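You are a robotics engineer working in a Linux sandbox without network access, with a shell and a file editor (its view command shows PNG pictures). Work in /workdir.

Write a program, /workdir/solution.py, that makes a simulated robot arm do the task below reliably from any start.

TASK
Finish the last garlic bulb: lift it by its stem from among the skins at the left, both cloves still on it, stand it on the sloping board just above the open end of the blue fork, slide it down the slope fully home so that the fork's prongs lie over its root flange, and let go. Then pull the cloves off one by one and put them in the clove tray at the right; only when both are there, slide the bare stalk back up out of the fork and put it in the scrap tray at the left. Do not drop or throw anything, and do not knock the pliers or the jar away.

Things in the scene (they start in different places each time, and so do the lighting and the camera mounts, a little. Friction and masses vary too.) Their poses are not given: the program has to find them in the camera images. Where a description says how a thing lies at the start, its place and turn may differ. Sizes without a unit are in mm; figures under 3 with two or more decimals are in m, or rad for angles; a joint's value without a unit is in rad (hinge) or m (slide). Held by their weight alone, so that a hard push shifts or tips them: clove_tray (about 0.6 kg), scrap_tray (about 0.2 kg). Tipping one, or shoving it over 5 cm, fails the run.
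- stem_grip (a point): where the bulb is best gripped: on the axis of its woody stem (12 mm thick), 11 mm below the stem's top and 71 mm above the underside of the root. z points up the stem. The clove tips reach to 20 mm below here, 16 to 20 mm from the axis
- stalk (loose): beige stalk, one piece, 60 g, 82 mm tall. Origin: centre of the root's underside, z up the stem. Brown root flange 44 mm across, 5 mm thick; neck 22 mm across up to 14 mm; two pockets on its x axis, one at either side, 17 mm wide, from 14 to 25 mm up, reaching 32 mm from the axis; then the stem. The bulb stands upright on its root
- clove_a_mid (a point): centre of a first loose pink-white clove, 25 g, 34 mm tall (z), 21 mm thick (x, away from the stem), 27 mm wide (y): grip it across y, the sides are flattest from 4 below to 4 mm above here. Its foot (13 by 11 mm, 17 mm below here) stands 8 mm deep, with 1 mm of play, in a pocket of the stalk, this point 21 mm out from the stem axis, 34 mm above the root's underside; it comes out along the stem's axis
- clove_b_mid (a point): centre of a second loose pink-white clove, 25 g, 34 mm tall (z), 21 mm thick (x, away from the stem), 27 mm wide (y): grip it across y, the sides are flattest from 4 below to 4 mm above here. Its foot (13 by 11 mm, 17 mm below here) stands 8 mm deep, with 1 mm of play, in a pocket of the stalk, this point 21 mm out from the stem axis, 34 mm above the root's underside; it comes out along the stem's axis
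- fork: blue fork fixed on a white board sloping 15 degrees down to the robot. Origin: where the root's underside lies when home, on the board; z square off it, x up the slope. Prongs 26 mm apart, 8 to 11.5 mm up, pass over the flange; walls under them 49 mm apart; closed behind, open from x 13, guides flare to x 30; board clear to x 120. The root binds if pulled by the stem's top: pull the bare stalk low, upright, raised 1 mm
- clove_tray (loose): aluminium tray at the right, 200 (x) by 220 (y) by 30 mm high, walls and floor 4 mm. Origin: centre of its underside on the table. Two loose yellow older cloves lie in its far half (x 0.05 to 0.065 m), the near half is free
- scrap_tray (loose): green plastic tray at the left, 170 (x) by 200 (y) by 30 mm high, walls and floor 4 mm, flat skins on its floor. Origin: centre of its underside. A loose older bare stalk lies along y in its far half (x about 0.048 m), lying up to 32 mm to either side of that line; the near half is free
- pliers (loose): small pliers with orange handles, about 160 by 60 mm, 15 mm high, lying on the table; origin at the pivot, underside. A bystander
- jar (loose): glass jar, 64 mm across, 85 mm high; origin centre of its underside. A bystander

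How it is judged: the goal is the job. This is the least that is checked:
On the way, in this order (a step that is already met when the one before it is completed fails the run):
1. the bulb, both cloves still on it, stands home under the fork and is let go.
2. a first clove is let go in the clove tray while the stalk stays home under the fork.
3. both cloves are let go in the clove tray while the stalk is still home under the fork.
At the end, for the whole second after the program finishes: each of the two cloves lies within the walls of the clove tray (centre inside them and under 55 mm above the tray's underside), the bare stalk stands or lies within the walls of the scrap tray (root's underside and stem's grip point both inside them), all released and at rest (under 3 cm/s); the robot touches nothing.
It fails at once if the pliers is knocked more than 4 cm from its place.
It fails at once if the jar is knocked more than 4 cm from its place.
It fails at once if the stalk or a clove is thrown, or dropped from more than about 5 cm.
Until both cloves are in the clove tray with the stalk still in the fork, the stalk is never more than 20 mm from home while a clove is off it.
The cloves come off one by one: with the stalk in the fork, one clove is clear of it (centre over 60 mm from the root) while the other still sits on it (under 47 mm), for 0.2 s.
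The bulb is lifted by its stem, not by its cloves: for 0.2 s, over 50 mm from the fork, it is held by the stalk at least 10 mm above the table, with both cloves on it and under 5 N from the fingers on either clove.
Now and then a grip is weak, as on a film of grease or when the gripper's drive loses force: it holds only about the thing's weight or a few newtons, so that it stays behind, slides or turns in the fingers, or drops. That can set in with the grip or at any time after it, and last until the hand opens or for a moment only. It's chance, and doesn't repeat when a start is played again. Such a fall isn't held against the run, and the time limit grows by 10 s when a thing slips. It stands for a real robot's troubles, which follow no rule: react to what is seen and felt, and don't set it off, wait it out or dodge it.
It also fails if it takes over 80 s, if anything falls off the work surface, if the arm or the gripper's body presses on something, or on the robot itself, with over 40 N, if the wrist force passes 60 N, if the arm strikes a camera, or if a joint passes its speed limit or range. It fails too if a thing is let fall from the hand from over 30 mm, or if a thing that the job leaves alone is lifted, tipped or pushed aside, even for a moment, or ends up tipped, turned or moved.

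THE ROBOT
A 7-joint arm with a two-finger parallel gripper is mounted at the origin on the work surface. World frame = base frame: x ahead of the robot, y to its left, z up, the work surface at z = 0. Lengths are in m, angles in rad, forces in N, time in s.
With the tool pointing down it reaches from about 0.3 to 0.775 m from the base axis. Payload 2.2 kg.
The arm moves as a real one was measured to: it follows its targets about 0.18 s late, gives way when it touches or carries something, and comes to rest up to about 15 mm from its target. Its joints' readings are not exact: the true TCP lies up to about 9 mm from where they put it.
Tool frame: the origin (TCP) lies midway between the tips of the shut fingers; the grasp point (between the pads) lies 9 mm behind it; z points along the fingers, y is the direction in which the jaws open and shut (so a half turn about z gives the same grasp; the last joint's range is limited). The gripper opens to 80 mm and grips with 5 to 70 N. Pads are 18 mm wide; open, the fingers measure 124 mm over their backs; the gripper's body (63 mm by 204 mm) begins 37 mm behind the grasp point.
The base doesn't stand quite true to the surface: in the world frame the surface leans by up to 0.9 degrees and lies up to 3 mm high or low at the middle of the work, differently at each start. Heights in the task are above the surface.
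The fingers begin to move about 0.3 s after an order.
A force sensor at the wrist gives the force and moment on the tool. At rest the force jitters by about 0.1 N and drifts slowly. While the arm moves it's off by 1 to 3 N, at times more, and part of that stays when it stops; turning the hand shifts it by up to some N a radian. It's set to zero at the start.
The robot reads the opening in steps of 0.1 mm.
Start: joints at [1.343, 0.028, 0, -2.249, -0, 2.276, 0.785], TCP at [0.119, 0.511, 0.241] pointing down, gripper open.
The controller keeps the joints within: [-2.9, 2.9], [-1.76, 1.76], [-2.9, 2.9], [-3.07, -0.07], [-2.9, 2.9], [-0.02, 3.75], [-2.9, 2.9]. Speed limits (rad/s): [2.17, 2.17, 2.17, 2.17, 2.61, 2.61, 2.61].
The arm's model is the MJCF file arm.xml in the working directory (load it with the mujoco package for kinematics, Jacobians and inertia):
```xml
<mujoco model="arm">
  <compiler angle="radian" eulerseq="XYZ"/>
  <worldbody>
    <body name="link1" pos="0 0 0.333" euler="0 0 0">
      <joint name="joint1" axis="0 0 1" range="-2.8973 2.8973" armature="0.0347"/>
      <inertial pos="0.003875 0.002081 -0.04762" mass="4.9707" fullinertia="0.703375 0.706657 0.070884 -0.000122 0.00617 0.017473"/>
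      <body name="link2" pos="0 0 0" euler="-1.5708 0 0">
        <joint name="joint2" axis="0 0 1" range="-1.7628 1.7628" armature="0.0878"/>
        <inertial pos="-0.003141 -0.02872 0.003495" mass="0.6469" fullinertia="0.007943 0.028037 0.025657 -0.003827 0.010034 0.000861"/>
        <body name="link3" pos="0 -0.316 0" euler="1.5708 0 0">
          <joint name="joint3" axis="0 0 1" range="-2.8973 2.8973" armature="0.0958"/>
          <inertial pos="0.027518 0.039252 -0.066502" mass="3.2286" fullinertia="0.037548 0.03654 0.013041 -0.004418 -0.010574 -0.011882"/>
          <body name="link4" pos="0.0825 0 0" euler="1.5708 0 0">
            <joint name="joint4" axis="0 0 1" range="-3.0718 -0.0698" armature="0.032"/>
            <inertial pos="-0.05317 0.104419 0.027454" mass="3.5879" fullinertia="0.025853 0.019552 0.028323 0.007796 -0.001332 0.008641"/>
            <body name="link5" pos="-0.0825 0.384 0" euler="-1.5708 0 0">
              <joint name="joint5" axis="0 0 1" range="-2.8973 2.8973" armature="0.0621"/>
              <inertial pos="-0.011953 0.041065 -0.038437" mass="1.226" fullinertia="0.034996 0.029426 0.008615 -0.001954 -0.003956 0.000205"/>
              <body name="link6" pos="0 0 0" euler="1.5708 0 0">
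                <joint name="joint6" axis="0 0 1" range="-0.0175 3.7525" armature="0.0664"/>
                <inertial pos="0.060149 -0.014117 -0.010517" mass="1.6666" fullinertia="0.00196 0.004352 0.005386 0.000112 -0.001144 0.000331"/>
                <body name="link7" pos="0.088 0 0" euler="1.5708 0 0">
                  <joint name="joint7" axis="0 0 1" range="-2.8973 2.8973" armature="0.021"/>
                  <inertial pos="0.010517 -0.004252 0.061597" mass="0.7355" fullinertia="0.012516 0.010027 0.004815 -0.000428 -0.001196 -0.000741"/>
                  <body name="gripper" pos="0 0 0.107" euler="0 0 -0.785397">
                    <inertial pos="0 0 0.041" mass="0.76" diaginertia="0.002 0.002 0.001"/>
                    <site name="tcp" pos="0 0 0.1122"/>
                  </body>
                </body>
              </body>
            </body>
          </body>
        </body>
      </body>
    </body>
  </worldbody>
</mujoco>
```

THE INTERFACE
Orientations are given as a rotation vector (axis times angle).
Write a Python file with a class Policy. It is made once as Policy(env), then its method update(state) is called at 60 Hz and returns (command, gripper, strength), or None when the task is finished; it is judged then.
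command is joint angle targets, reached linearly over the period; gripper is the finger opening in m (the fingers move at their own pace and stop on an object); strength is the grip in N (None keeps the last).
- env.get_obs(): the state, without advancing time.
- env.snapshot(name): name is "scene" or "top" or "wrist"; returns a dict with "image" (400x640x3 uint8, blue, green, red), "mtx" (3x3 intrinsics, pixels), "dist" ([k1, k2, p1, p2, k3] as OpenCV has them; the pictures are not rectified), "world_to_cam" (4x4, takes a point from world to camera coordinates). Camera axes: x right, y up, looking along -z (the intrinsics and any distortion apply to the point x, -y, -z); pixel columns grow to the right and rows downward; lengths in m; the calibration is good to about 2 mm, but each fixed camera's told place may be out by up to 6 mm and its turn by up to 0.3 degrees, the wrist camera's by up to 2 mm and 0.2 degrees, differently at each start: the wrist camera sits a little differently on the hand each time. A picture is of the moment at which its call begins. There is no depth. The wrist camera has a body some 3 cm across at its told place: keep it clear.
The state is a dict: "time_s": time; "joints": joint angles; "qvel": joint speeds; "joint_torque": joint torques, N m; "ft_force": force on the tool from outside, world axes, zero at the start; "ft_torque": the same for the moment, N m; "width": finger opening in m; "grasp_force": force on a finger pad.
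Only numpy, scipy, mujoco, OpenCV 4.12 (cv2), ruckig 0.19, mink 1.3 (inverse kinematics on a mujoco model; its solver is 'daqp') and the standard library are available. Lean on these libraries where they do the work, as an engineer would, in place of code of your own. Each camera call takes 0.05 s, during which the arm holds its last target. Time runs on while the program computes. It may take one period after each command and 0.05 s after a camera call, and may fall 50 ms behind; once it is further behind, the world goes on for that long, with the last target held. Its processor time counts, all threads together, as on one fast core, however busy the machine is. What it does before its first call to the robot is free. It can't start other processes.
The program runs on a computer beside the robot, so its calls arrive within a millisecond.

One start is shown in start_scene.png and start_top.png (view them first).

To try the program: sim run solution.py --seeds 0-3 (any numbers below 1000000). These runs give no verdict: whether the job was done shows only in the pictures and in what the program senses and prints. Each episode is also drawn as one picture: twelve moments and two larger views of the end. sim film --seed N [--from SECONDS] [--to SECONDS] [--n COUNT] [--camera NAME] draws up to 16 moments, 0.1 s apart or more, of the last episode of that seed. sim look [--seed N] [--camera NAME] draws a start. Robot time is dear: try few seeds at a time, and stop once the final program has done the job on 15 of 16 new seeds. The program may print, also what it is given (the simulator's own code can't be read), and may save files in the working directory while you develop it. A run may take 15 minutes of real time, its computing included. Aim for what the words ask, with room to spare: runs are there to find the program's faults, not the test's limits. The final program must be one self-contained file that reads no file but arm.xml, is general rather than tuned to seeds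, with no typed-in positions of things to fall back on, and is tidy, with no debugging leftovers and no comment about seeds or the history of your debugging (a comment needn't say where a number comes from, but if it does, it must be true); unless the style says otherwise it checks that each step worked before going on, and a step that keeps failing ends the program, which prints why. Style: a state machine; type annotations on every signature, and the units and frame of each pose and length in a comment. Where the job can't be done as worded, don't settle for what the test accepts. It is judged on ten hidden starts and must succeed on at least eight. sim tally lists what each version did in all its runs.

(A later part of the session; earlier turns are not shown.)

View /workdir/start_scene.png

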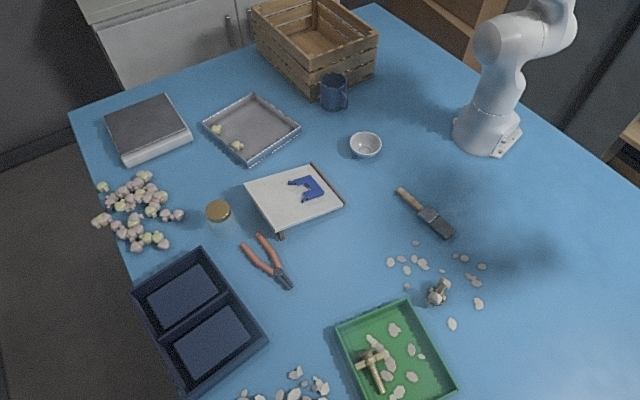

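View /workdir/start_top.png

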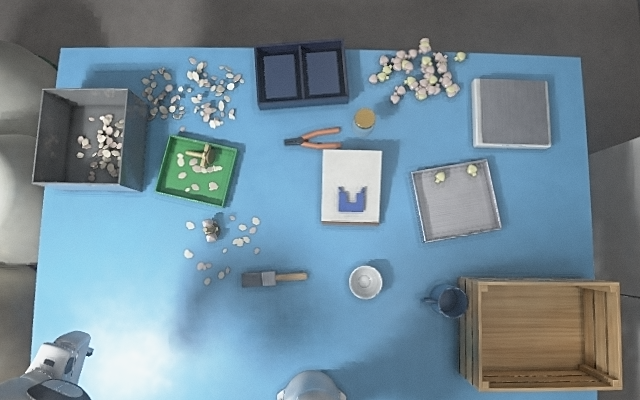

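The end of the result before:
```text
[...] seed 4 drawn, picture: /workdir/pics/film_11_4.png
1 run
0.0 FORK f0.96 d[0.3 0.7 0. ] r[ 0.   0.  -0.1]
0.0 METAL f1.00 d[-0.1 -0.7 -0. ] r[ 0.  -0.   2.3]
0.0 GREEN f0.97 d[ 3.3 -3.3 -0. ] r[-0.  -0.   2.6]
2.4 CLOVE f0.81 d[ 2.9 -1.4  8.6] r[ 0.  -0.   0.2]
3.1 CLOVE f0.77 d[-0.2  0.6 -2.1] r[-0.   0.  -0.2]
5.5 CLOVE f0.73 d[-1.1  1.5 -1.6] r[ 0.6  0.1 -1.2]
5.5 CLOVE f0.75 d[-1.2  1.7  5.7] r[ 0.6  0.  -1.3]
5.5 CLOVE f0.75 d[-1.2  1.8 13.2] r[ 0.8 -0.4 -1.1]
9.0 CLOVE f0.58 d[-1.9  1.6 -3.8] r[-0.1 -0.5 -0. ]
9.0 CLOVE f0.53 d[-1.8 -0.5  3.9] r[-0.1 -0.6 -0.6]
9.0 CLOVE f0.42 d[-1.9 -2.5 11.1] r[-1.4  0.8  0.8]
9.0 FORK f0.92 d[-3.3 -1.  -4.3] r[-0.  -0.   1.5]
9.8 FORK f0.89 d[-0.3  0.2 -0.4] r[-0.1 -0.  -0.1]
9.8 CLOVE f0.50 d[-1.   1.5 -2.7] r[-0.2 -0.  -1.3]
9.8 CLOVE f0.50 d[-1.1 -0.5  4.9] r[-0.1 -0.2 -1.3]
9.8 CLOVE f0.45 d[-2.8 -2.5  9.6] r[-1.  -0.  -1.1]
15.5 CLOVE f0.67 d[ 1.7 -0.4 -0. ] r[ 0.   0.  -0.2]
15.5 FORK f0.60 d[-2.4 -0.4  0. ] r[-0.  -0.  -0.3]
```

View /workdir/pics/b.png

View /workdir/pics/a.png

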